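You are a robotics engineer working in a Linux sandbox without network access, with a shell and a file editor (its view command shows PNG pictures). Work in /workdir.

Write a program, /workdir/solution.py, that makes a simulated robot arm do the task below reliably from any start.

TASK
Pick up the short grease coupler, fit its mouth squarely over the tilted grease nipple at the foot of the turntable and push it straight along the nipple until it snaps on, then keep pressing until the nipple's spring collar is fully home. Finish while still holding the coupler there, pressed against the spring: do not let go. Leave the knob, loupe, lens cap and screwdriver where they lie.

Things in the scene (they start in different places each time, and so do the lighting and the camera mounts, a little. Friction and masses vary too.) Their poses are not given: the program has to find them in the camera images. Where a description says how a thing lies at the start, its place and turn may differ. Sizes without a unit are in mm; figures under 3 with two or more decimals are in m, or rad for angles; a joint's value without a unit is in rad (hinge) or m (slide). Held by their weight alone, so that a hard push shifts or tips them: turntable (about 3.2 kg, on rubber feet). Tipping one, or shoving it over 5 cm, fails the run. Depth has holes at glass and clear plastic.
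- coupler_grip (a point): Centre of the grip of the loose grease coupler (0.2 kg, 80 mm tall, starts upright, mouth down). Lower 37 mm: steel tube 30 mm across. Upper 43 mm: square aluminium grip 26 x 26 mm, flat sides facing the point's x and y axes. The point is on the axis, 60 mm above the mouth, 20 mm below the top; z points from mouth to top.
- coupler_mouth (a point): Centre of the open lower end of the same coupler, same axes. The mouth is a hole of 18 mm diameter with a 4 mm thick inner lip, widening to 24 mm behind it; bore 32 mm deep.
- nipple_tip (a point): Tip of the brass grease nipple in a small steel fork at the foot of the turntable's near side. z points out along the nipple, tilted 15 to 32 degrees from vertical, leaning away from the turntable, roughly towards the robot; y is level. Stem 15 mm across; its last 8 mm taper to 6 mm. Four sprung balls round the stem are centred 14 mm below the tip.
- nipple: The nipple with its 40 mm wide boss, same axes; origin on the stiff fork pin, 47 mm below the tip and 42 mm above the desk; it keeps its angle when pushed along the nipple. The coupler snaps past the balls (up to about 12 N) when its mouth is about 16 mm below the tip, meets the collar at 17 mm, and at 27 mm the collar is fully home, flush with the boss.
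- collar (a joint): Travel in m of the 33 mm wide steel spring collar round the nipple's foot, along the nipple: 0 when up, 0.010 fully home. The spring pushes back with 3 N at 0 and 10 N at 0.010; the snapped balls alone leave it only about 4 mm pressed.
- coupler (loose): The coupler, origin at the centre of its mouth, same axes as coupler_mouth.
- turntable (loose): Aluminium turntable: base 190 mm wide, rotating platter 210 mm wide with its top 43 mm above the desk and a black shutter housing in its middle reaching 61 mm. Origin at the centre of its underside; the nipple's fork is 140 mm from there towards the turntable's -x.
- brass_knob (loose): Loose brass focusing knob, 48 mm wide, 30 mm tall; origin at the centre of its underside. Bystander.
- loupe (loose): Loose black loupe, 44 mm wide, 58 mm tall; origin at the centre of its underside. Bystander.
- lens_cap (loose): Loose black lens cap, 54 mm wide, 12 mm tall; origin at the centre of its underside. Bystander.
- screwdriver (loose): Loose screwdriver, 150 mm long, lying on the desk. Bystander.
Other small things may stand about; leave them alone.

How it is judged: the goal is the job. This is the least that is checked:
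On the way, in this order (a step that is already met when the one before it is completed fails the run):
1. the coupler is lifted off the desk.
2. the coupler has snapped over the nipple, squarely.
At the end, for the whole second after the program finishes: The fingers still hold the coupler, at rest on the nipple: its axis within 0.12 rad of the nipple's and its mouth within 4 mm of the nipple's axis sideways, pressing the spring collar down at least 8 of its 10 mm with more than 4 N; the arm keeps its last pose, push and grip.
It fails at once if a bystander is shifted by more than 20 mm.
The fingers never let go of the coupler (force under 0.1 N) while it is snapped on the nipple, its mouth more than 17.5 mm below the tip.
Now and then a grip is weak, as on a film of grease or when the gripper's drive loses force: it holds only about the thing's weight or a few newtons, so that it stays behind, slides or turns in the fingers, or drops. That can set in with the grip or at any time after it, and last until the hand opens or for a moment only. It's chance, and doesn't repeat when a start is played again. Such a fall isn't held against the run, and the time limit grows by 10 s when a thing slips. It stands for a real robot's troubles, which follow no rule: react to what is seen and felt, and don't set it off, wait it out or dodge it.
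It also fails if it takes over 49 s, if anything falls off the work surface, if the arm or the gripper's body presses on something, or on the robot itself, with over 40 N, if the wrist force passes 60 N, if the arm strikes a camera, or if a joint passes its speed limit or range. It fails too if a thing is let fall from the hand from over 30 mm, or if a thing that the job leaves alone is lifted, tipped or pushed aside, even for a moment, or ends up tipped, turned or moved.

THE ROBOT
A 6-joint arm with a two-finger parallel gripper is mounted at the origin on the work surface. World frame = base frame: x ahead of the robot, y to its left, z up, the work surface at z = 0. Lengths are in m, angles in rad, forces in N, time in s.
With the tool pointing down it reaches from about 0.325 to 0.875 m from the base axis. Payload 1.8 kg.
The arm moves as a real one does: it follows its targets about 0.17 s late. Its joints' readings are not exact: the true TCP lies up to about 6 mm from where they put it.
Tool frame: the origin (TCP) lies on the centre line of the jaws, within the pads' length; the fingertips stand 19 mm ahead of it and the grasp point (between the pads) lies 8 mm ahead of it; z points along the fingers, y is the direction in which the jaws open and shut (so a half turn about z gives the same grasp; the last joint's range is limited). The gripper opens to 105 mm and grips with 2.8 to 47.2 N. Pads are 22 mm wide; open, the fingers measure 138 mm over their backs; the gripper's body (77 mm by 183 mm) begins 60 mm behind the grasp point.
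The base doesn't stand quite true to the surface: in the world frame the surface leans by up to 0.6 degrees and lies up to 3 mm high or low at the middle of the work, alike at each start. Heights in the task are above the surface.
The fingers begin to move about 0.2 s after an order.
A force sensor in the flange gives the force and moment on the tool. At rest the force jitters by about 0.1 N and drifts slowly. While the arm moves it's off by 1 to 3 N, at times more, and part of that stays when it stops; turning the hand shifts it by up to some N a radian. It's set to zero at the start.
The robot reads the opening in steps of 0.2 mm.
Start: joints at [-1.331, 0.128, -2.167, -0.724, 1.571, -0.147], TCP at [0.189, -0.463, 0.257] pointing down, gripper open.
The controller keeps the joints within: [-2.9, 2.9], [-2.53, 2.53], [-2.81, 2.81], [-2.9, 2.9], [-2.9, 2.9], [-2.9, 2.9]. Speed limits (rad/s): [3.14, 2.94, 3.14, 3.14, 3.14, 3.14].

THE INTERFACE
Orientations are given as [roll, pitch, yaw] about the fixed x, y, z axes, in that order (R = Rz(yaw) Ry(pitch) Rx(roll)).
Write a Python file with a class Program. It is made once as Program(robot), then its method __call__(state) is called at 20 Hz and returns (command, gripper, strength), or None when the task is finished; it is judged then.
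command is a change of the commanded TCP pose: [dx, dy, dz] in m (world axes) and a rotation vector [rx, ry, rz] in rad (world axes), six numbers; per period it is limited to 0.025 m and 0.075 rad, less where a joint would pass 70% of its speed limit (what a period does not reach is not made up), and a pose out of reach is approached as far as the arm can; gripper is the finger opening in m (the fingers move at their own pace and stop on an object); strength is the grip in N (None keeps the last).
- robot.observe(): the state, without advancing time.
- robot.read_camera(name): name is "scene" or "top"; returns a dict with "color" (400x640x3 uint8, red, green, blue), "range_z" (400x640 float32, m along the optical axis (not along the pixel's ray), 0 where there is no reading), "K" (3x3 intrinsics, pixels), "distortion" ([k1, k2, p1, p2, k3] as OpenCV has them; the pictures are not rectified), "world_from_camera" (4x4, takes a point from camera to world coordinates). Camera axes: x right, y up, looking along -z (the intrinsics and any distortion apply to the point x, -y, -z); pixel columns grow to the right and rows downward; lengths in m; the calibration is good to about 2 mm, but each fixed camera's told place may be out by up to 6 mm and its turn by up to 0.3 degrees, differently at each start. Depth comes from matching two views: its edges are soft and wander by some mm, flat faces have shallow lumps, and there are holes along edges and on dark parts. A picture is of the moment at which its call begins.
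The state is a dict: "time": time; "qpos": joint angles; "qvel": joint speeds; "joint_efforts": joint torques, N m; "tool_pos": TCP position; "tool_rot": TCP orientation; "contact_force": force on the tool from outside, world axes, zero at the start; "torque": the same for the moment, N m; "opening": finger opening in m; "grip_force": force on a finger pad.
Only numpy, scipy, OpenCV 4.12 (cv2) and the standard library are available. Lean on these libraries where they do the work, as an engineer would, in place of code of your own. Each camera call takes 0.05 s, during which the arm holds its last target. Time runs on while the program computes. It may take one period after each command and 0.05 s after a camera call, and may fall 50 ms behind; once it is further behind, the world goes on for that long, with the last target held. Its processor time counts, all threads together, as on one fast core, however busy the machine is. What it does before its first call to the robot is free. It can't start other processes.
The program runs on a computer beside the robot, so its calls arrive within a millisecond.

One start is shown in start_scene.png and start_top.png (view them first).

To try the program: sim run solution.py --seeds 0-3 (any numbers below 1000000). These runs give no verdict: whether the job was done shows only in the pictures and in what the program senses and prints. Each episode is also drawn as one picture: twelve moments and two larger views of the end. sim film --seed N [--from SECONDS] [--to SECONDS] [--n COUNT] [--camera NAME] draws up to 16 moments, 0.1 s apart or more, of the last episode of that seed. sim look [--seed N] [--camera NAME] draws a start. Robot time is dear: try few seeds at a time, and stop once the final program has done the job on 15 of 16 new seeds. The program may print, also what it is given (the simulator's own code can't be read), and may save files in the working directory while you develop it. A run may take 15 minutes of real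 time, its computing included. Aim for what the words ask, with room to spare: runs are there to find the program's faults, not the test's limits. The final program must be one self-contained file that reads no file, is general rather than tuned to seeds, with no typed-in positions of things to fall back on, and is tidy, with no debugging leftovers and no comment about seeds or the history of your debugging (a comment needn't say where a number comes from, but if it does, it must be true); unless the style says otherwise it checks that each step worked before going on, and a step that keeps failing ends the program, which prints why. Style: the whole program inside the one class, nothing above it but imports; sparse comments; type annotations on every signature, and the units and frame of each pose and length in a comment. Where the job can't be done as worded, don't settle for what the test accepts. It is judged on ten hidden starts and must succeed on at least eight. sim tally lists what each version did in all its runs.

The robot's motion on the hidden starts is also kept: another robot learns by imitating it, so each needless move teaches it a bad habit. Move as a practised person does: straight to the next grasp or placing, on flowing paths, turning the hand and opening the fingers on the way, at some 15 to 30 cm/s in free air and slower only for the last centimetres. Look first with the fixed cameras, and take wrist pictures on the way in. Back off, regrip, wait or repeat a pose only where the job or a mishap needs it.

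View /workdir/start_scene.png

View /workdir/start_top.png

```bash
cd /workdir; ls -la; sim --help; sim run --help; sim look --help; sim film --help; nproc; python3 -c "import matplotlib, scipy; print(scipy.__version__)"
```

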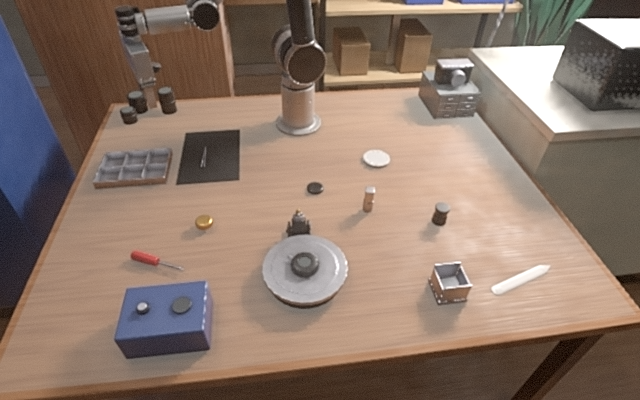

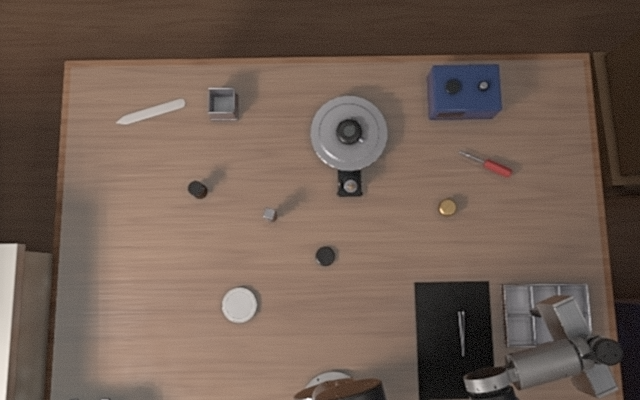

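```text
total 708
drwxr-xr-x  3 agent agent   4096 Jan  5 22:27 .
drwxr-xr-x 23 root  root    4096 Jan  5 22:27 ..
drwxr-xr-x  2 agent agent   4096 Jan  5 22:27 pics
-rw-r--r--  1 agent agent 359026 Jan  1  1970 start_scene.png
-rw-r--r--  1 agent agent 350390 Jan  1  1970 start_top.png
usage: sim [-h] {run,look,film,tally} ...

positional arguments:
  {run,look,film,tally}

options:
  -h, --help            show this help message and exit
usage: sim run [-h] [--seeds SEEDS] [--film] program

positional arguments:
  program

options:
  -h, --help     show this help message and exit
  --seeds SEEDS
  --film
usage: sim look [-h] [--seed SEED] [--camera CAMERA]

options:
  -h, --help       show this help message and exit
  --seed SEED
  --camera CAMERA
usage: sim film [-h] [--seed SEED] [--from START] [--to STOP] [--n N]
                [--camera CAMERA]

options:
  -h, --help       show this help message and exit
  --seed SEED
  --from START
  --to STOP
  --n N
  --camera CAMERA
4
Traceback (most recent call last):
  File "<string>", line 1, in <module>
    import matplotlib, scipy; print(scipy.__version__)
    ^^^^^^^^^^^^^^^^^^^^^^^^
ModuleNotFoundError: No module named 'matplotlib'
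```

```bash
cd /workdir; mkdir -p data; cat > cap.py <<'E'
import numpy as np, pickle, os, time
class Program:
    def __init__(s, robot): s.r=robot
    def __call__(s, st):
        d={n:[s.r.read_camera(n) for _ in range(8)] for n in ("scene","top")}
        d['st']=st
        k=len(os.listdir('data'))
        pickle.dump(d,open(f'data/c{k}_{int(time.time()*1000)%100000}.pkl','wb'))
        print(k,st, d['top'][0]['world_from_camera'][:3,3])
        return None
E
for s in 0 1 2 3 4 5; do sim run cap.py --seeds $s; done; ls data pics
```

```text
seed 0: ran (2.1 s)
  peaks (forces smoothed over 0.04 s; joint_speed as a share of its limit): {'wrist_N': 0.01, 'joint_speed': 0.0}
  printed:
    0 {'time': 0.0, 'qpos': array([-1.33071706,  0.12879691, -2.16786566, -0.72373584,  1.57080111,
           -0.14673836]), 'qvel': array([ 1.79004327e-03, -9.79727996e-04, -4.30332507e-03, -1.14379293e-03,
           -2.92259836e-03, -6.34798074e-05]), 'joint_efforts': array([ 1.03013836e-01, -1.65632041e+01,  1.27083156e+01, -3.33746305e+00,
           -1.12982619e-02,  1.96797327e-02]), 'tool_pos': array([ 0.18849217, -0.46255061,  0.2565983 ]), 'tool_rot': array([-3.14127643e+00,  2.10680070e-03, -1.18397837e+00]), 'contact_force': array([0., 0., 0.]), 'torque': array([-6.93017145e-05, -9.75097264e-04,  5.89846476e-04]), 'grip_force': 0.0, 'opening': 0.105324} [0.32919502 0.02139015 1.41010803]
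1 run
seed 1: ran (2.1 s)
  peaks (forces smoothed over 0.04 s; joint_speed as a share of its limit): {'wrist_N': 0.01, 'joint_speed': 0.0}
  printed:
    1 {'time': 0.0, 'qpos': array([-1.33069911,  0.12881336, -2.16789069, -0.72375371,  1.57080618,
           -0.14669088]), 'qvel': array([-0.00073595,  0.00080092, -0.00376457,  0.00022444,  0.00410645,
            0.00312374]), 'joint_efforts': array([  0.1137223 , -16.6279581 ,  12.73275606,  -3.33012958,
             0.04326968,   0.04591254]), 'tool_pos': array([ 0.18849976, -0.46254011,  0.2565827 ]), 'tool_rot': array([-3.14126806e+00,  2.12943699e-03, -1.18400789e+00]), 'contact_force': array([0., 0., 0.]), 'torque': array([0.01130193, 0.00753419, 0.00425869]), 'grip_force': 0.0, 'opening': 0.105324} [0.31170733 0.03206878 1.4311291 ]
1 run
seed 2: ran (2.1 s)
  peaks (forces smoothed over 0.04 s; joint_speed as a share of its limit): {'wrist_N': 0.01, 'joint_speed': 0.0}
  printed:
    2 {'time': 0.0, 'qpos': array([-1.33067494,  0.12881397, -2.16787915, -0.72373752,  1.57078665,
           -0.14667648]), 'qvel': array([-0.00119146, -0.0014797 ,  0.00167754,  0.0016944 ,  0.0023365 ,
           -0.0027494 ]), 'joint_efforts': array([ 1.03191233e-01, -1.66714865e+01,  1.27063858e+01, -3.33844747e+00,
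           -6.81750166e-03, -3.56435861e-02]), 'tool_pos': array([ 0.18850756, -0.46253795,  0.25658422]), 'tool_rot': array([-3.14128665e+00,  2.13750248e-03, -1.18399813e+00]), 'contact_force': array([0., 0., 0.]), 'torque': array([-0.0001735 ,  0.00164192,  0.00123816]), 'grip_force': 0.0, 'opening': 0.105324} [0.32314131 0.04905062 1.43634299]
1 run
seed 3: ran (2.1 s)
  peaks (forces smoothed over 0.04 s; joint_speed as a share of its limit): {'wrist_N': 0.01, 'joint_speed': 0.0}
  printed:
    3 {'time': 0.0, 'qpos': array([-1.33069235,  0.12881074, -2.16789708, -0.72373956,  1.57083034,
           -0.14670034]), 'qvel': array([-0.00179302,  0.00198209, -0.00024557,  0.00242153, -0.00059844,
           -0.00189159]), 'joint_efforts': array([ 6.18609235e-02, -1.67446184e+01,  1.26952609e+01, -3.28304677e+00,
            1.64848947e-02, -7.15425773e-03]), 'tool_pos': array([ 0.18850624, -0.46253249,  0.25657828]), 'tool_rot': array([-3.14124153e+00,  2.14363187e-03, -1.18399168e+00]), 'contact_force': array([0., 0., 0.]), 'torque': array([-0.00889738,  0.00139358,  0.0067827 ]), 'grip_force': 0.0, 'opening': 0.105324} [0.33617185 0.03225714 1.43732665]
1 run
seed 4: ran (2.1 s)
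  peaks (forces smoothed over 0.04 s; joint_speed as a share of its limit): {'wrist_N': 0.01, 'joint_speed': 0.0}
  printed:
    4 {'time': 0.0, 'qpos': array([-1.33069488,  0.12881411, -2.16788422, -0.72372516,  1.57080992,
           -0.14670156]), 'qvel': array([-0.00043579,  0.00102198, -0.00168431, -0.00125402, -0.00156278,
            0.00080542]), 'joint_efforts': array([  0.09457935, -16.70980085,  12.69503976,  -3.31886481,
            -0.05097961,  -0.02709516]), 'tool_pos': array([ 0.18850172, -0.46253622,  0.25657939]), 'tool_rot': array([-3.14126100e+00,  2.15146739e-03, -1.18399297e+00]), 'contact_force': array([0., 0., 0.]), 'torque': array([ 0.00157833, -0.002952  ,  0.01381389]), 'grip_force': 0.0, 'opening': 0.105324} [0.31276638 0.01898313 1.43458307]
1 run
seed 5: ran (2.1 s)
  peaks (forces smoothed over 0.04 s; joint_speed as a share of its limit): {'wrist_N': 0.01, 'joint_speed': 0.0}
  printed:
    5 {'time': 0.0, 'qpos': array([-1.330691  ,  0.12879508, -2.16788888, -0.72376693,  1.57081333,
           -0.14672411]), 'qvel': array([ 0.000956  ,  0.00401208, -0.00242616, -0.00288378,  0.00124896,
           -0.00012091]), 'joint_efforts': array([  0.09946385, -16.80030603,  12.64557898,  -3.29610466,
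            -0.06423323,   0.02291724]), 'tool_pos': array([ 0.18850577, -0.46254186,  0.25659522]), 'tool_rot': array([-3.14126579e+00,  2.09543194e-03, -1.18396656e+00]), 'contact_force': array([0., 0., 0.]), 'torque': array([-0.01329436, -0.00467577, -0.00113419]), 'grip_force': 0.0, 'opening': 0.105324} [0.3216528  0.04386664 1.42212256]
1 run
data:
c0_64154.pkl
c1_69092.pkl
c2_74096.pkl
c3_79310.pkl
c4_84437.pkl
c5_89327.pkl

pics:
```

```bash
cd /workdir; cat > u.py <<'E'
import numpy as np, pickle, glob, cv2
np.set_printoptions(precision=4,suppress=True,linewidth=160)
def load(k): return pickle.load(open(glob.glob(f'data/c{k}_*')[0],'rb'))
def cloud(f,z=None):
    z=f['range_z'] if z is None else z
    u,v=np.meshgrid(np.arange(640.),np.arange(400.))
    n=cv2.undistortPoints(np.stack([u,v],-1).reshape(-1,1,2),np.array(f['K']),np.array(f['distortion'])).reshape(400,640,2)
    p=np.stack([n[...,0]*z,-n[...,1]*z,-z],-1)
    T=np.array(f['world_from_camera'])
    return p@T[:3,:3].T+T[:3,3]
def proj(f,P):
    T=np.array(f['world_from_camera']); p=(np.reshape(P,(-1,3))-T[:3,3])@T[:3,:3]*[1,-1,-1]
    return cv2.projectPoints(p,np.zeros(3),np.zeros(3),np.array(f['K']),np.array(f['distortion']))[0].reshape(-1,2)
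def avg(fs):
    z=np.stack([f['range_z'] for f in fs]); n=(z>0).sum(0)
    return np.mean([f['color'] for f in fs],0), z.sum(0)/np.maximum(n,1), n
E
cat > a.py <<'E'
from u import *
d=load(0)
for n in ('scene','top'):
    f=d[n][0]; print(f['K'],f['distortion'],f['world_from_camera'])
    z=np.stack([f['range_z'] for f in d[n]]); print('temporal',np.median(z.std(0)[150:250,200:400]), np.stack([f['color'] for f in d[n]]).std(0).mean())
rows=[]
for k in range(3):
    d=load(k); r=[]
    for n in ('scene','top'):
        c,z,m=avg(d[n]); P=cloud(d[n][0],z)
        h=cv2.applyColorMap(np.clip((P[...,2]+.01)/.1*255,0,255).astype('u1'),cv2.COLORMAP_TURBO); h[z==0]=0
        r+=[h]
    r+=[c[...,::-1].astype('u1')]
    rows.append(np.hstack(r))
cv2.imwrite('o.png',np.vstack(rows))
E
python3 a.py
```

View /workdir/o.png

```text
[[407.2738   0.     318.2009]
 [  0.     407.2738 196.8716]
 [  0.       0.       1.    ]] [-0.0388  0.      0.      0.      0.    ] [[ 0.1544 -0.6902  0.707   1.3228]
 [ 0.988   0.1076 -0.1107 -0.0959]
 [ 0.0003  0.7156  0.6985  0.854 ]
 [ 0.      0.      0.      1.    ]]
temporal 0.002848798 2.084299761099958
[[529.2059   0.     321.9738]
 [  0.     529.2059 194.7008]
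 [  0.       0.       1.    ]] [-0.0004  0.      0.      0.      0.    ] [[-0.0073  0.9864 -0.1639  0.3292]
 [-1.     -0.0062  0.0074  0.0214]
 [ 0.0062  0.164   0.9864  1.4101]
 [ 0.      0.      0.      1.    ]]
temporal 0.00317939 2.0605142570589328
```

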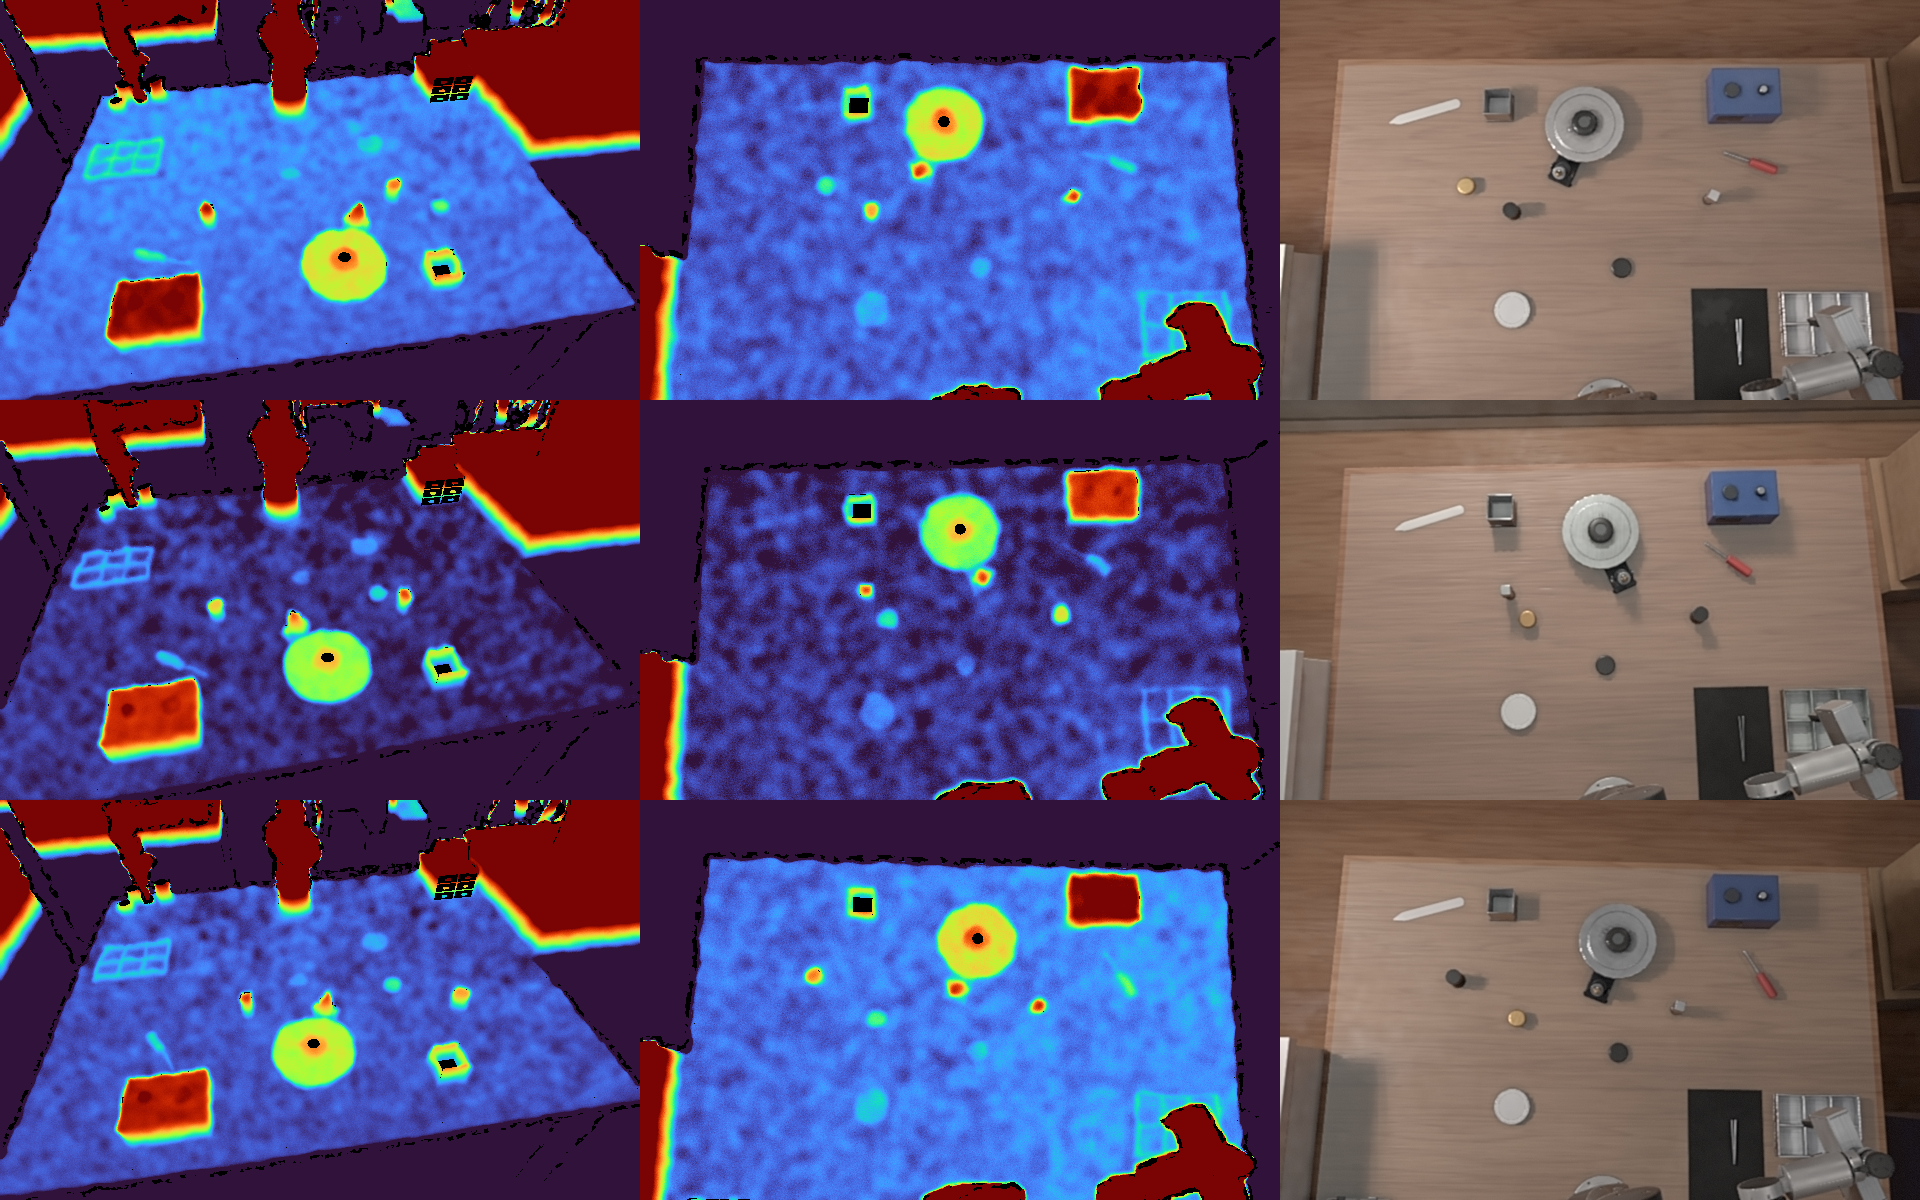

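```bash
cd /workdir; cat >> u.py <<'E'
from scipy import ndimage as ni
def heights(fs):
    c,z,m=avg(fs); P=cloud(fs[0],z)
    ok=(z>0)&(P[...,0]>.25)&(P[...,0]<.9)&(abs(P[...,1])<.55)
    Q=P[ok&(abs(P[...,2])<.02)]; A=np.c_[Q[:,:2],np.ones(len(Q))]; w=np.ones(len(Q),bool)
    for t in (.008,.005,.004,.004):
        pl=np.linalg.lstsq(A[w],Q[w,2],rcond=None)[0]; w=abs(A@pl-Q[:,2])<t
    return c,P,np.where(ok,P[...,2]-P[...,:2]@pl[:2]-pl[2],0),pl
def rough(d):
    c,P,H,pl=heights(d['top'])
    L,n=ni.label(H>.05); out=[]
    for i in range(1,n+1):
        m=L==i
        if 15<m.sum()<250 and H[m].max()>.064: out.append((m.sum(),P[m].mean(0),H[m].max()))
    return out
E
cat > a.py <<'E'
from u import *
rows=[]
for k in range(6):
    d=load(k); r=[]
    print(k,heights(d['top'])[3],heights(d['scene'])[3]); o=rough(d); print(o)
    o=sorted([x for x in o if .35<x[1][0]<.7],key=lambda x:x[0])
    for _,p,_ in (o[0],o[-1]):
      for n in ('scene','top'):
        c=avg(d[n])[0]; u,v=proj(d[n][0],p-[0,0,.02])[0].round().astype(int)
        r.append(cv2.resize(np.clip((c[v-22:v+22,u-22:u+22,::-1]/255)**.75*290,0,255).astype('u1'),None,fx=10,fy=10,interpolation=cv2.INTER_CUBIC))
    rows.append(np.hstack(r))
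cv2.imwrite('o.png',np.vstack(rows[:3]));cv2.imwrite('o2.png',np.vstack(rows[3:]))
E
python3 a.py; sim look --seed 0; sim look --seed 0 --camera foo
```

View /workdir/o.png

View /workdir/o2.png

```text
0 [-0.0019 -0.004   0.0029] [-0.0073 -0.0015  0.009 ]
[(np.int64(165), array([0.6187, 0.1202, 0.0655]), np.float64(0.07872349543542002)), (np.int64(81), array([ 0.5478, -0.2749,  0.0663]), np.float64(0.0753584048590247))]
1 [-0.0038  0.0002 -0.0034] [-0.0017 -0.0019 -0.0049]
[(np.int64(63), array([0.765 , 0.2994, 0.051 ]), np.float64(0.0646606110216246)), (np.int64(150), array([ 0.5976, -0.0272,  0.0598]), np.float64(0.08170645720082065)), (np.int64(99), array([0.5685, 0.2816, 0.0597]), np.float64(0.07966335498965935))]
2 [ 0.0004 -0.0057  0.0057] [-0.0017  0.      0.0003]
[(np.int64(144), array([0.5727, 0.0293, 0.0695]), np.float64(0.07590386043118842)), (np.int64(96), array([ 0.5312, -0.1865,  0.0701]), np.float64(0.07389148464069363))]
3 [-0.0022 -0.0078  0.009 ] [-0.0005 -0.0069  0.0003]
[(np.int64(123), array([0.5438, 0.4433, 0.0709]), np.float64(0.0806633118229977)), (np.int64(121), array([0.5054, 0.024 , 0.0696]), np.float64(0.07442003598529348))]
4 [-0.0037 -0.0052  0.0053] [-0.0048 -0.0034  0.0108]
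[(np.int64(111), array([0.624 , 0.1007, 0.0667]), np.float64(0.0791866840138855)), (np.int64(112), array([ 0.5046, -0.3152,  0.0707]), np.float64(0.07916217383115465))]
5 [-0.0023 -0.0056  0.0094] [-0.0046 -0.0063  0.0085]
[(np.int64(122), array([0.5717, 0.1534, 0.0705]), np.float64(0.07717383319722161)), (np.int64(80), array([0.4716, 0.2241, 0.0722]), np.float64(0.07970054583264449))]
picture: /workdir/pics/look_1.png
refused: cameras: scene, top
```

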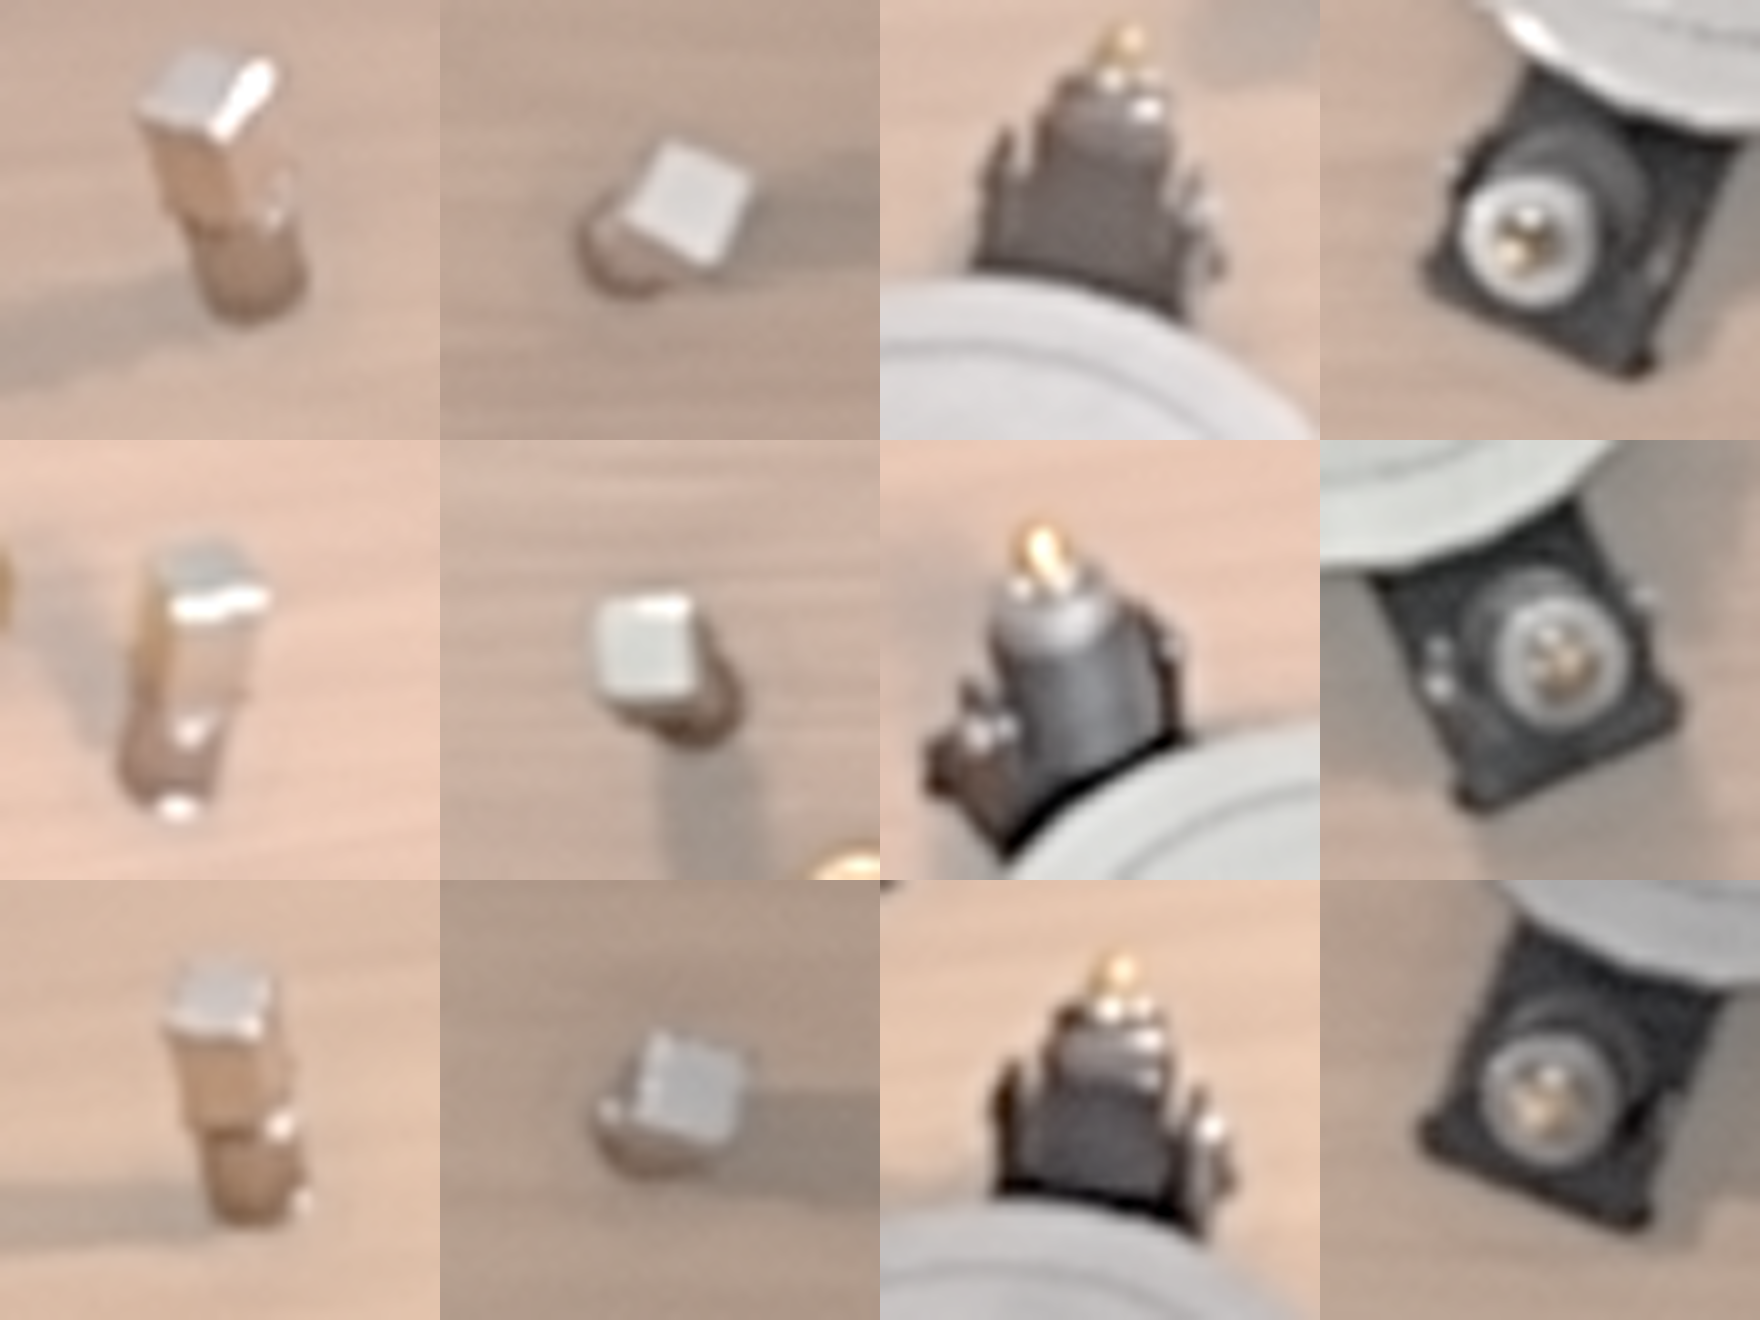

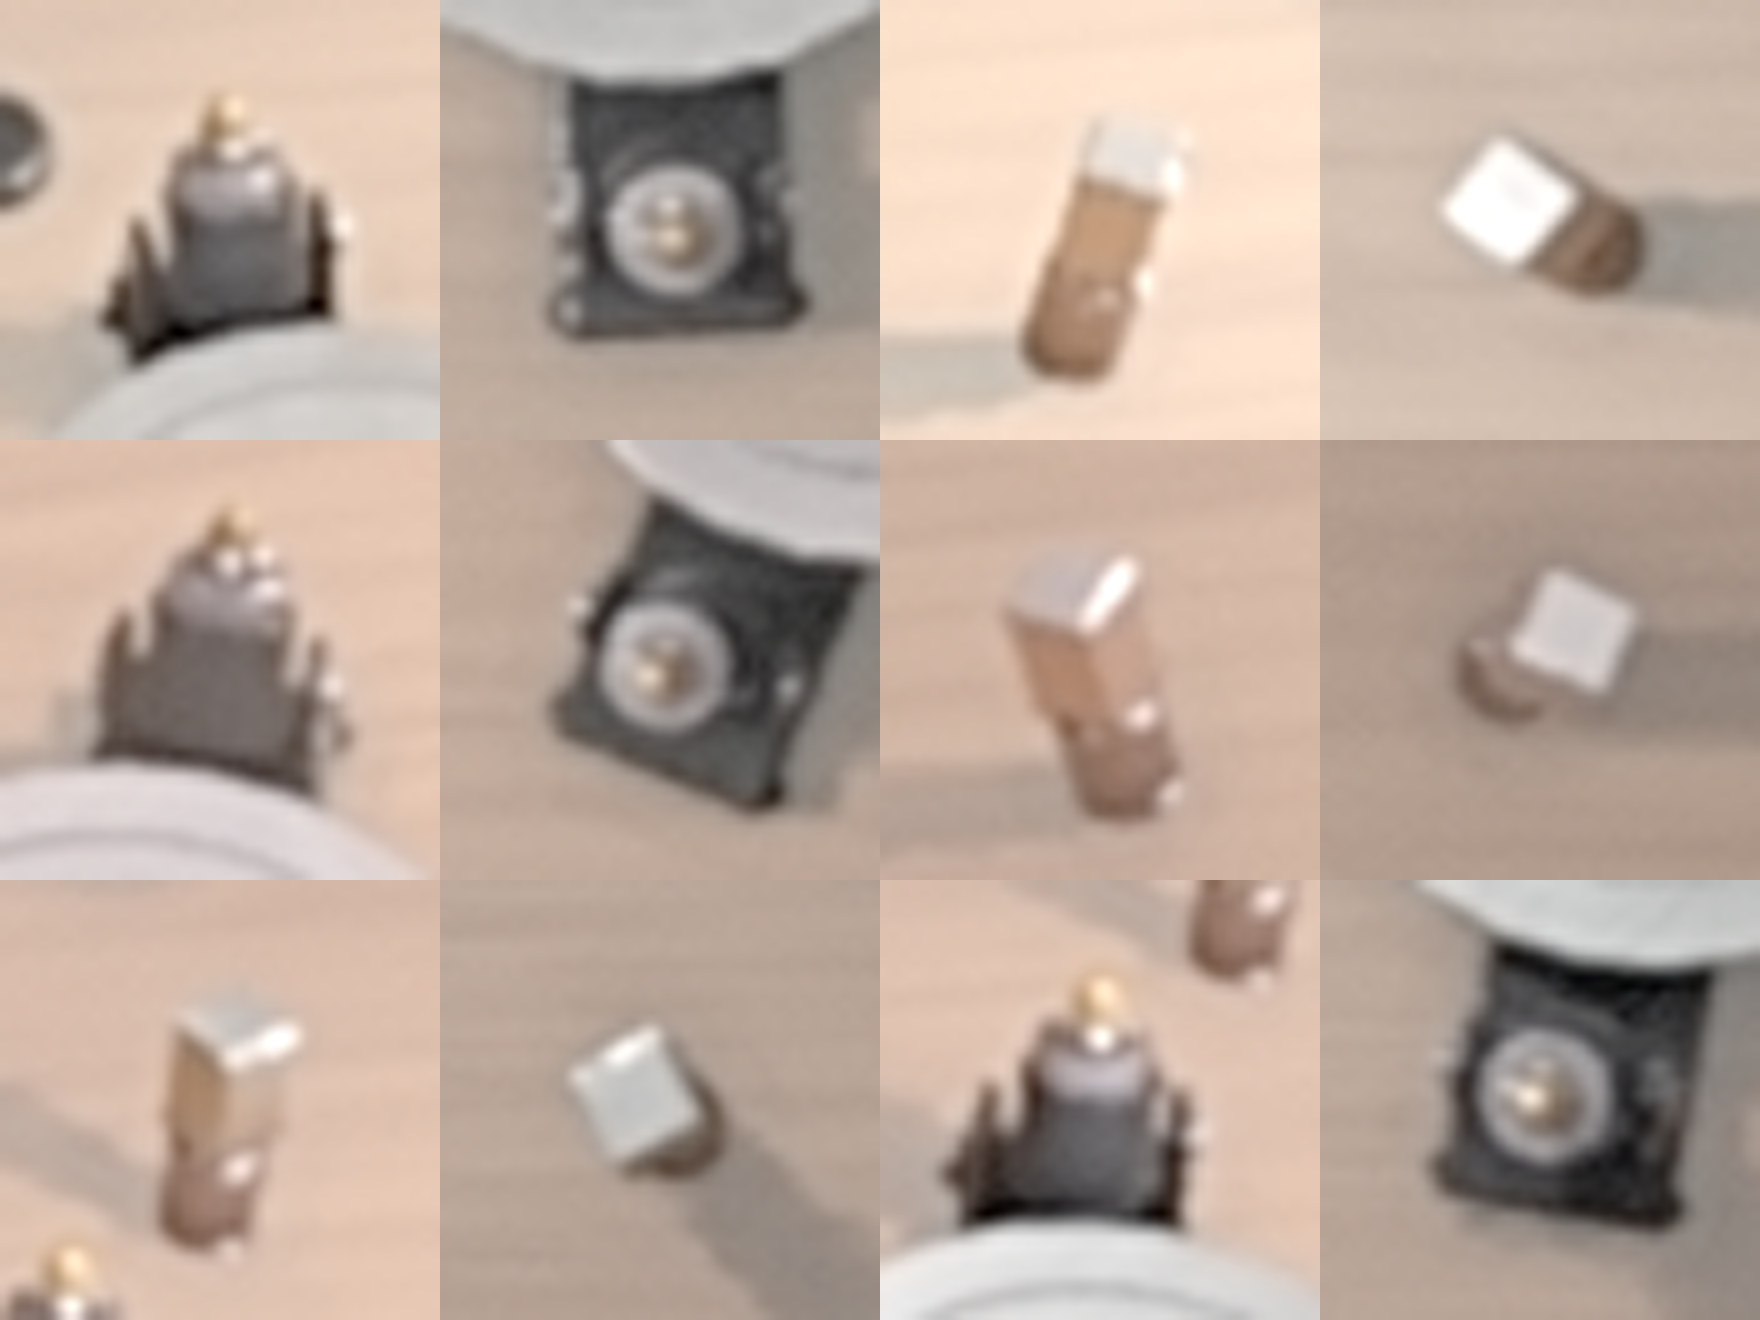

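```bash
cd /workdir; cat > a.py <<'E'
from u import *
rows=[]
for n in ('top','scene'):
  r=[]
  for k in (0,1,3):
    d=load(k); c,P,H,pl=heights(d[n])
    L,m=ni.label((H>.033)&(H<.053)); i=np.argmax(np.bincount(L.ravel())[1:])+1
    ce=np.median(P[L==i],0)
    g=np.arange(-.15,.15,.0005); X,Y=np.meshgrid(ce[0]-np.arange(-.12,.22,.0005),ce[1]-g,indexing='ij')
    uv=proj(d[n][0],np.stack([X,Y,X*pl[0]+Y*pl[1]+pl[2]+.043],-1)).reshape(*X.shape,2).astype('f4')
    r.append(cv2.remap(c.astype('f4'),uv,None,cv2.INTER_CUBIC)[...,::-1])
  rows.append(np.hstack(r))
cv2.imwrite('o.png',np.clip(np.vstack(rows)*1.2,0,255).astype('u1'))
E
python3 a.py
```

View /workdir/o.png

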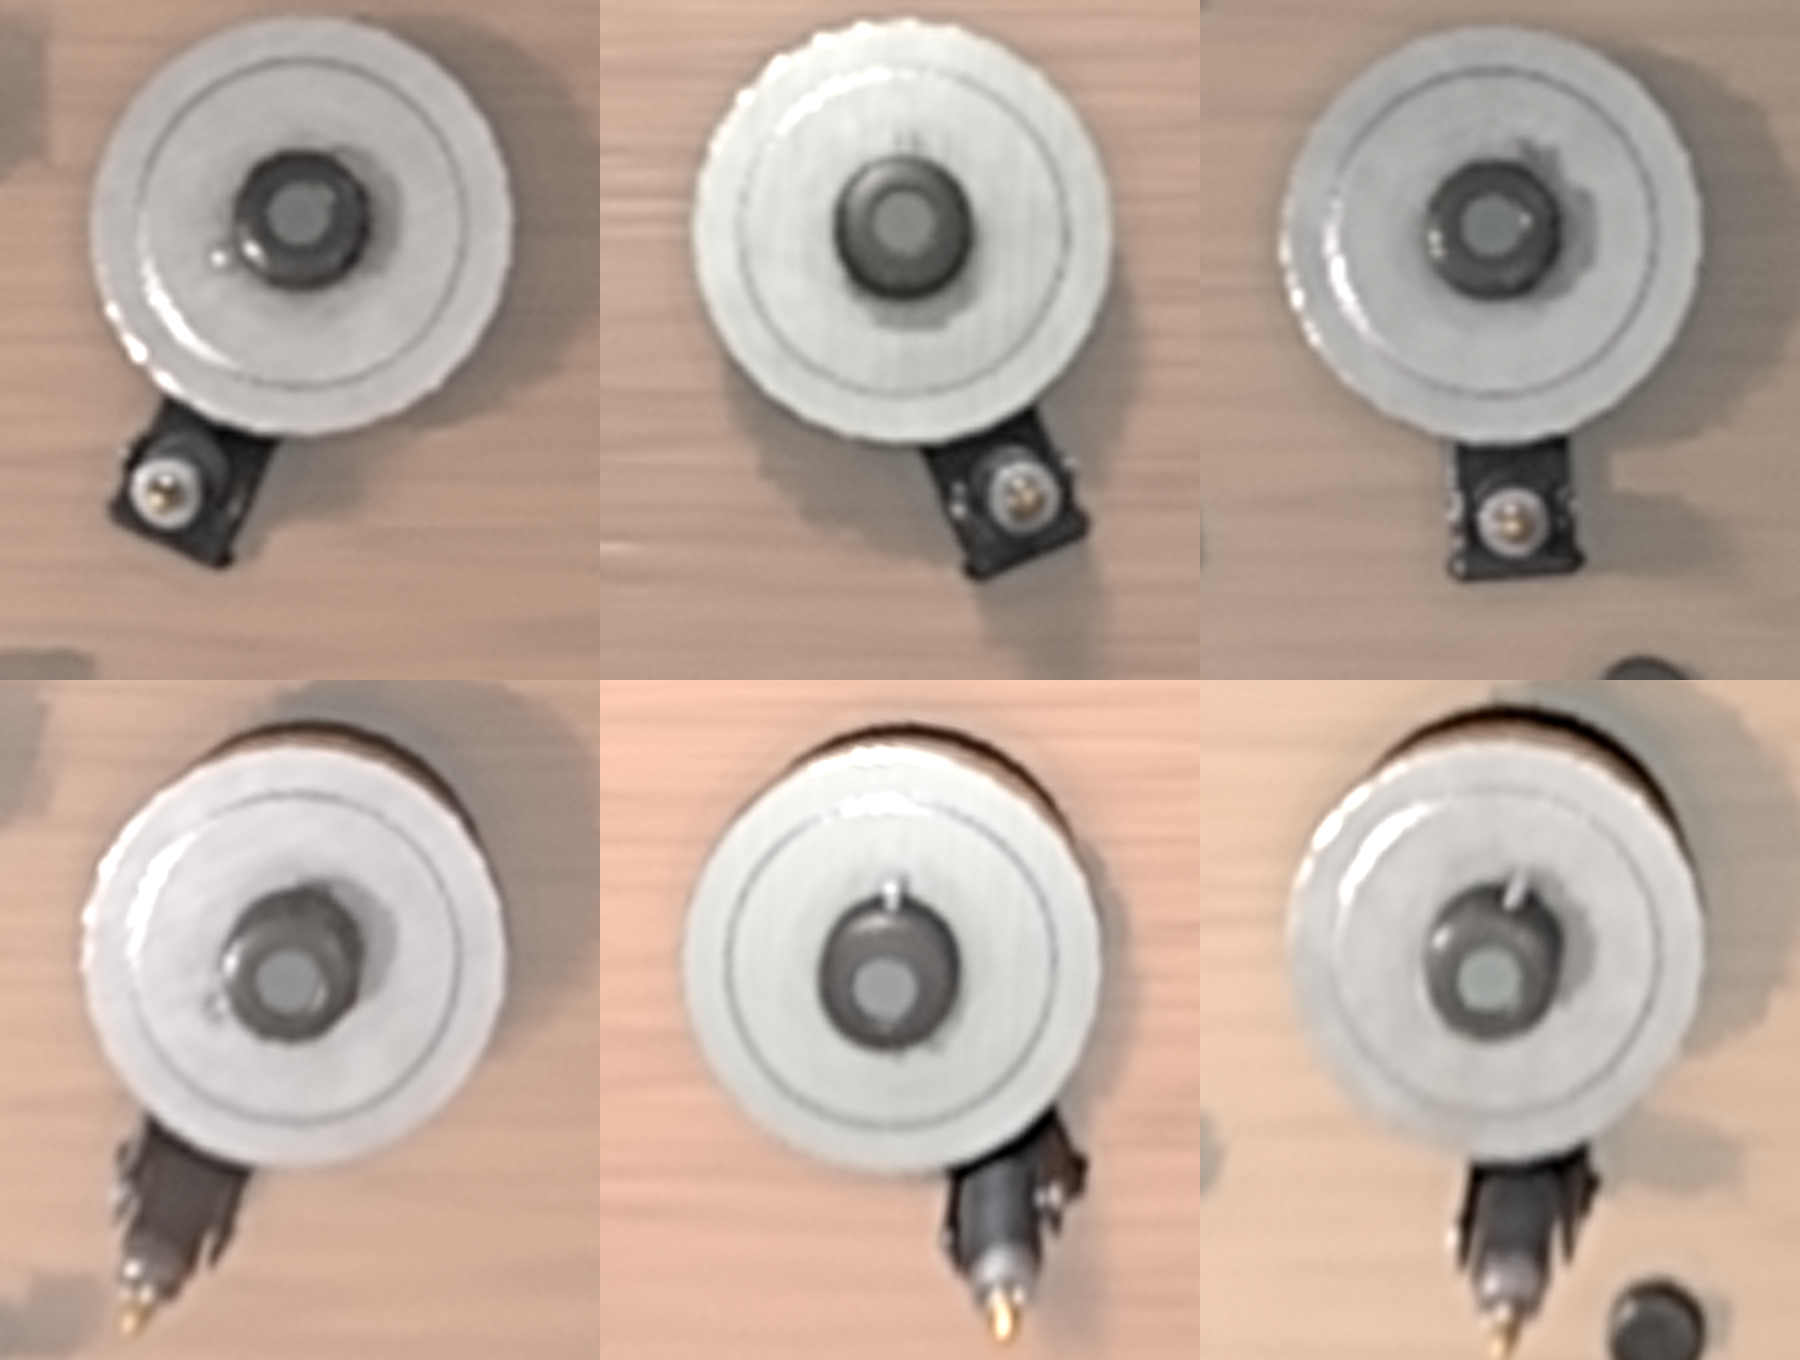

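```bash
cd /workdir; cat > a.py <<'E'
from u import *
from scipy.optimize import least_squares
def samp(f,img,P):
    uv=proj(f,P); return ni.map_coordinates(img,[uv[:,1],uv[:,0]],order=3,prefilter=False).reshape(P.shape[:-1])
def fit(f,img,outline,p,reach,ridge=False):
    for r in reach:
        P,N=outline(p); s=np.arange(-r,r+1e-6,.00025)
        v=samp(f,img,P[:,None]+N[:,None]*s[None,:,None]); g=-np.gradient(v,axis=1)
        if ridge: g=-np.gradient(g,axis=1)
        E=P+N*s[g.argmax(1)][:,None]; w=np.clip(g.max(1)/np.median(g.max(1)),0,1)
        res=least_squares(lambda q:w*((outline(q)[0]-E)*N).sum(1)*1e3,p,loss='cauchy',f_scale=.5,x_scale='jac'); p=res.x
    return p,np.median(abs(res.fun)).round(2)
a=np.linspace(0,2*np.pi,72,endpoint=False); U=np.c_[np.cos(a),np.sin(a),0*a]
for k in range(6):
  d=load(k); print('---',k)
  for n in ('scene','top'):
    f=d[n][0]; c,P,H,pl=heights(d[n][:3]); on=lambda x,y,h:np.array([x,y,pl@[x,y,1]+h])
    L,m=ni.label((H>.033)&(H<.053)); i=np.argmax(np.bincount(L.ravel())[1:])+1
    ce=np.median(P[L==i],0); gray=c.mean(2); blue=c[...,2]-.7*c[...,0]
    circ=lambda p:(on(p[0],p[1],.043)+U*p[2],U)
    r=fit(f,blue,circ,[*ce[:2],.105],[.02,.005,.004]); print(n,'rim',r)
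    g=fit(f,gray,circ,[*r[0][:2],.082],[.004,.003],True); print(n,'groove',g)
    o=sorted([x for x in rough(d) if .35<x[1][0]<.7],key=lambda x:np.linalg.norm(x[1]-ce))
    if n=='top':
      for cc in (r,g):
        def col(p):
            out=np.array([-np.cos(p[0]),-np.sin(p[0]),0]); z=out*np.sin(p[1])+[0,0,np.cos(p[1])]; y=np.cross([0,0,1],-out); x=np.cross(y,z)
            N=U@np.array([x,y,z]); return on(*(cc[0][:2]+.14*out[:2]),.042)+z*.03+N*p[2],N
        v=cc[0][:2]-o[0][1][:2]
        q=fit(f,gray,col,[np.arctan2(v[1],v[0]),.41,.0165],[.006,.004,.003]); print('collar',np.degrees(q[0][:2]),q[0][2],q[1])
      out=np.array([-np.cos(q[0][0]),-np.sin(q[0][0]),0])
      def front(p):
        out=np.array([-np.cos(p[0]),-np.sin(p[0]),0]);y=np.cross([0,0,1],-out)
        return on(*g[0][:2],.01)+out*p[1]+np.linspace(-.02,.02,20)[:,None]*y, np.tile(out,(20,1))
      q=fit(f,-gray,front,[q[0][0],.175],[.007,.003]); print('front',np.degrees(q[0][0]),q[0][1])
      def sq(p):
        an=p[2]+np.repeat(np.arange(4),7)*np.pi/2; N=np.c_[np.cos(an),np.sin(an),0*an]; T=np.cross([0,0,1],N)
        return on(p[0],p[1],.08)+N*p[3]+T*np.tile(np.linspace(-.009,.009,7),4)[:,None],N
      for img in (blue,c[...,2]):
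        print([ (q[0],q[1]) for q in [fit(f,img,sq,[*o[1][1][:2],y0,.013],[.008,.004,.003]) for y0 in (-.5,0,.5)]])
E
python3 a.py
```

```text
--- 0
scene rim (array([0.7375, 0.0589, 0.1056]), np.float64(0.29))
scene groove (array([0.7364, 0.0589, 0.0825]), np.float64(0.3))
top rim (array([0.7493, 0.0579, 0.1052]), np.float64(0.53))
top groove (array([0.7504, 0.0578, 0.0817]), np.float64(0.29))
collar [-25.3226  25.7104] 0.017274942208062236 0.18
collar [-25.1993  27.9574] 0.01733710950546216 0.19
front -24.203327991576224 0.1704371220683739
[(array([ 0.5482, -0.2726, -0.4919,  0.0125]), np.float64(0.24)), (array([ 0.5482, -0.2726, -0.4956,  0.0125]), np.float64(0.26)), (array([ 0.5499, -0.273 ,  0.9739,  0.0117]), np.float64(0.28))]
[(array([ 0.5481, -0.2726, -0.4922,  0.0125]), np.float64(0.25)), (array([ 0.5481, -0.2726, -0.4966,  0.0125]), np.float64(0.22)), (array([ 0.5493, -0.273 ,  1.0436,  0.0119]), np.float64(0.27))]
--- 1
scene rim (array([0.7321, 0.0191, 0.1046]), np.float64(0.46))
scene groove (array([0.7305, 0.0198, 0.0815]), np.float64(0.22))
top rim (array([0.7318, 0.0286, 0.1046]), np.float64(0.29))
top groove (array([0.732 , 0.0286, 0.0815]), np.float64(0.4))
collar [23.307  21.0245] 0.01733459376450346 0.24
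collar [23.2415 21.3931] 0.01735228367373915 0.24
front 23.102197675615038 0.17163129985918027
[(array([0.5672, 0.2796, 0.0765, 0.0123]), np.float64(0.31)), (array([0.567 , 0.2798, 0.0815, 0.0124]), np.float64(0.34)), (array([0.5665, 0.2804, 0.048 , 0.0131]), np.float64(0.33))]
[(array([0.5665, 0.2801, 0.022 , 0.0131]), np.float64(0.33)), (array([0.5664, 0.2804, 0.0521, 0.0131]), np.float64(0.35)), (array([0.5664, 0.2804, 0.0537, 0.0131]), np.float64(0.34))]
--- 2
scene rim (array([ 0.7015, -0.0223,  0.1051]), np.float64(0.44))
scene groove (array([ 0.7007, -0.0227,  0.0818]), np.float64(0.57))
top rim (array([ 0.7103, -0.0265,  0.1049]), np.float64(0.49))
top groove (array([ 0.7109, -0.0264,  0.0815]), np.float64(0.43))
collar [-21.0285  23.0584] 0.01743230362236418 0.25
collar [-20.9347  24.0855] 0.017481684918375918 0.25
front -20.616877781042803 0.1698611848941861
[(array([ 0.5287, -0.1874, -0.2145,  0.0124]), np.float64(0.39)), (array([ 0.5287, -0.1874, -0.2128,  0.0124]), np.float64(0.37)), (array([ 0.5287, -0.1875, -0.1734,  0.0126]), np.float64(0.36))]
[(array([ 0.5286, -0.1874, -0.2142,  0.0123]), np.float64(0.38)), (array([ 0.5286, -0.1874, -0.2114,  0.0124]), np.float64(0.32)), (array([ 0.5286, -0.1874, -0.1752,  0.0126]), np.float64(0.37))]
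--- 3
scene rim (array([0.6487, 0.0382, 0.1045]), np.float64(0.46))
scene groove (array([0.647 , 0.0382, 0.0818]), np.float64(0.47))
top rim (array([0.6474, 0.0333, 0.1043]), np.float64(0.5))
top groove (array([0.6482, 0.0336, 0.0813]), np.float64(0.36))
collar [ 4.0917 14.9609] 0.01682063257506558 0.24
collar [ 4.1778 16.3976] 0.01683575071237374 0.25
front 4.019982886548082 0.17040641868799838
[(array([ 0.5436,  0.4425, -0.6381,  0.0127]), np.float64(0.24)), (array([ 0.5437,  0.4423, -0.5953,  0.0129]), np.float64(0.26)), (array([0.5436, 0.4425, 0.9332, 0.0127]), np.float64(0.25))]
[(array([ 0.5436,  0.4425, -0.6352,  0.0127]), np.float64(0.24)), (array([ 0.5436,  0.4424, -0.616 ,  0.0127]), np.float64(0.25)), (array([0.5436, 0.4425, 0.9374, 0.0127]), np.float64(0.24))]
--- 4
scene rim (array([0.7615, 0.0453, 0.1048]), np.float64(0.28))
scene groove (array([0.761 , 0.0454, 0.0818]), np.float64(0.26))
top rim (array([0.7585, 0.0428, 0.1043]), np.float64(0.48))
top groove (array([0.7596, 0.0428, 0.0811]), np.float64(0.17))
collar [-22.0433  21.2654] 0.016871407191755002 0.28
collar [-21.9235  23.277 ] 0.016926958867741718 0.28
front -21.983952976516484 0.16995661088191955
[(array([ 0.5084, -0.315 , -0.4326,  0.0124]), np.float64(0.22)), (array([ 0.5084, -0.315 , -0.4303,  0.0124]), np.float64(0.22)), (array([ 0.5082, -0.3153,  1.1588,  0.0122]), np.float64(0.17))]
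[(array([ 0.5084, -0.315 , -0.4249,  0.0123]), np.float64(0.18)), (array([ 0.5084, -0.315 , -0.4284,  0.0123]), np.float64(0.23)), (array([ 0.5085, -0.3164,  1.1983,  0.013 ]), np.float64(0.23))]
--- 5
scene rim (array([0.7173, 0.1205, 0.1046]), np.float64(0.53))
scene groove (array([0.7167, 0.1205, 0.0812]), np.float64(0.31))
top rim (array([0.7136, 0.1226, 0.1039]), np.float64(0.36))
top groove (array([0.7146, 0.1223, 0.0808]), np.float64(0.25))
collar [-11.1463  13.2328] 0.016895136994274685 0.23
collar [-11.209   15.2581] 0.016914282176401625 0.23
front -10.502392082538297 0.16997872290976565
[(array([ 0.4707,  0.2275, -1.0571,  0.0134]), np.float64(0.21)), (array([0.472 , 0.2252, 0.4971, 0.0134]), np.float64(0.2)), (array([0.4708, 0.2274, 0.51  , 0.0133]), np.float64(0.26))]
[(array([ 0.4698,  0.2259, -1.0096,  0.0125]), np.float64(0.24)), (array([0.472 , 0.2252, 0.5022, 0.0134]), np.float64(0.22)), (array([0.472 , 0.2251, 0.4987, 0.0134]), np.float64(0.25))]
```

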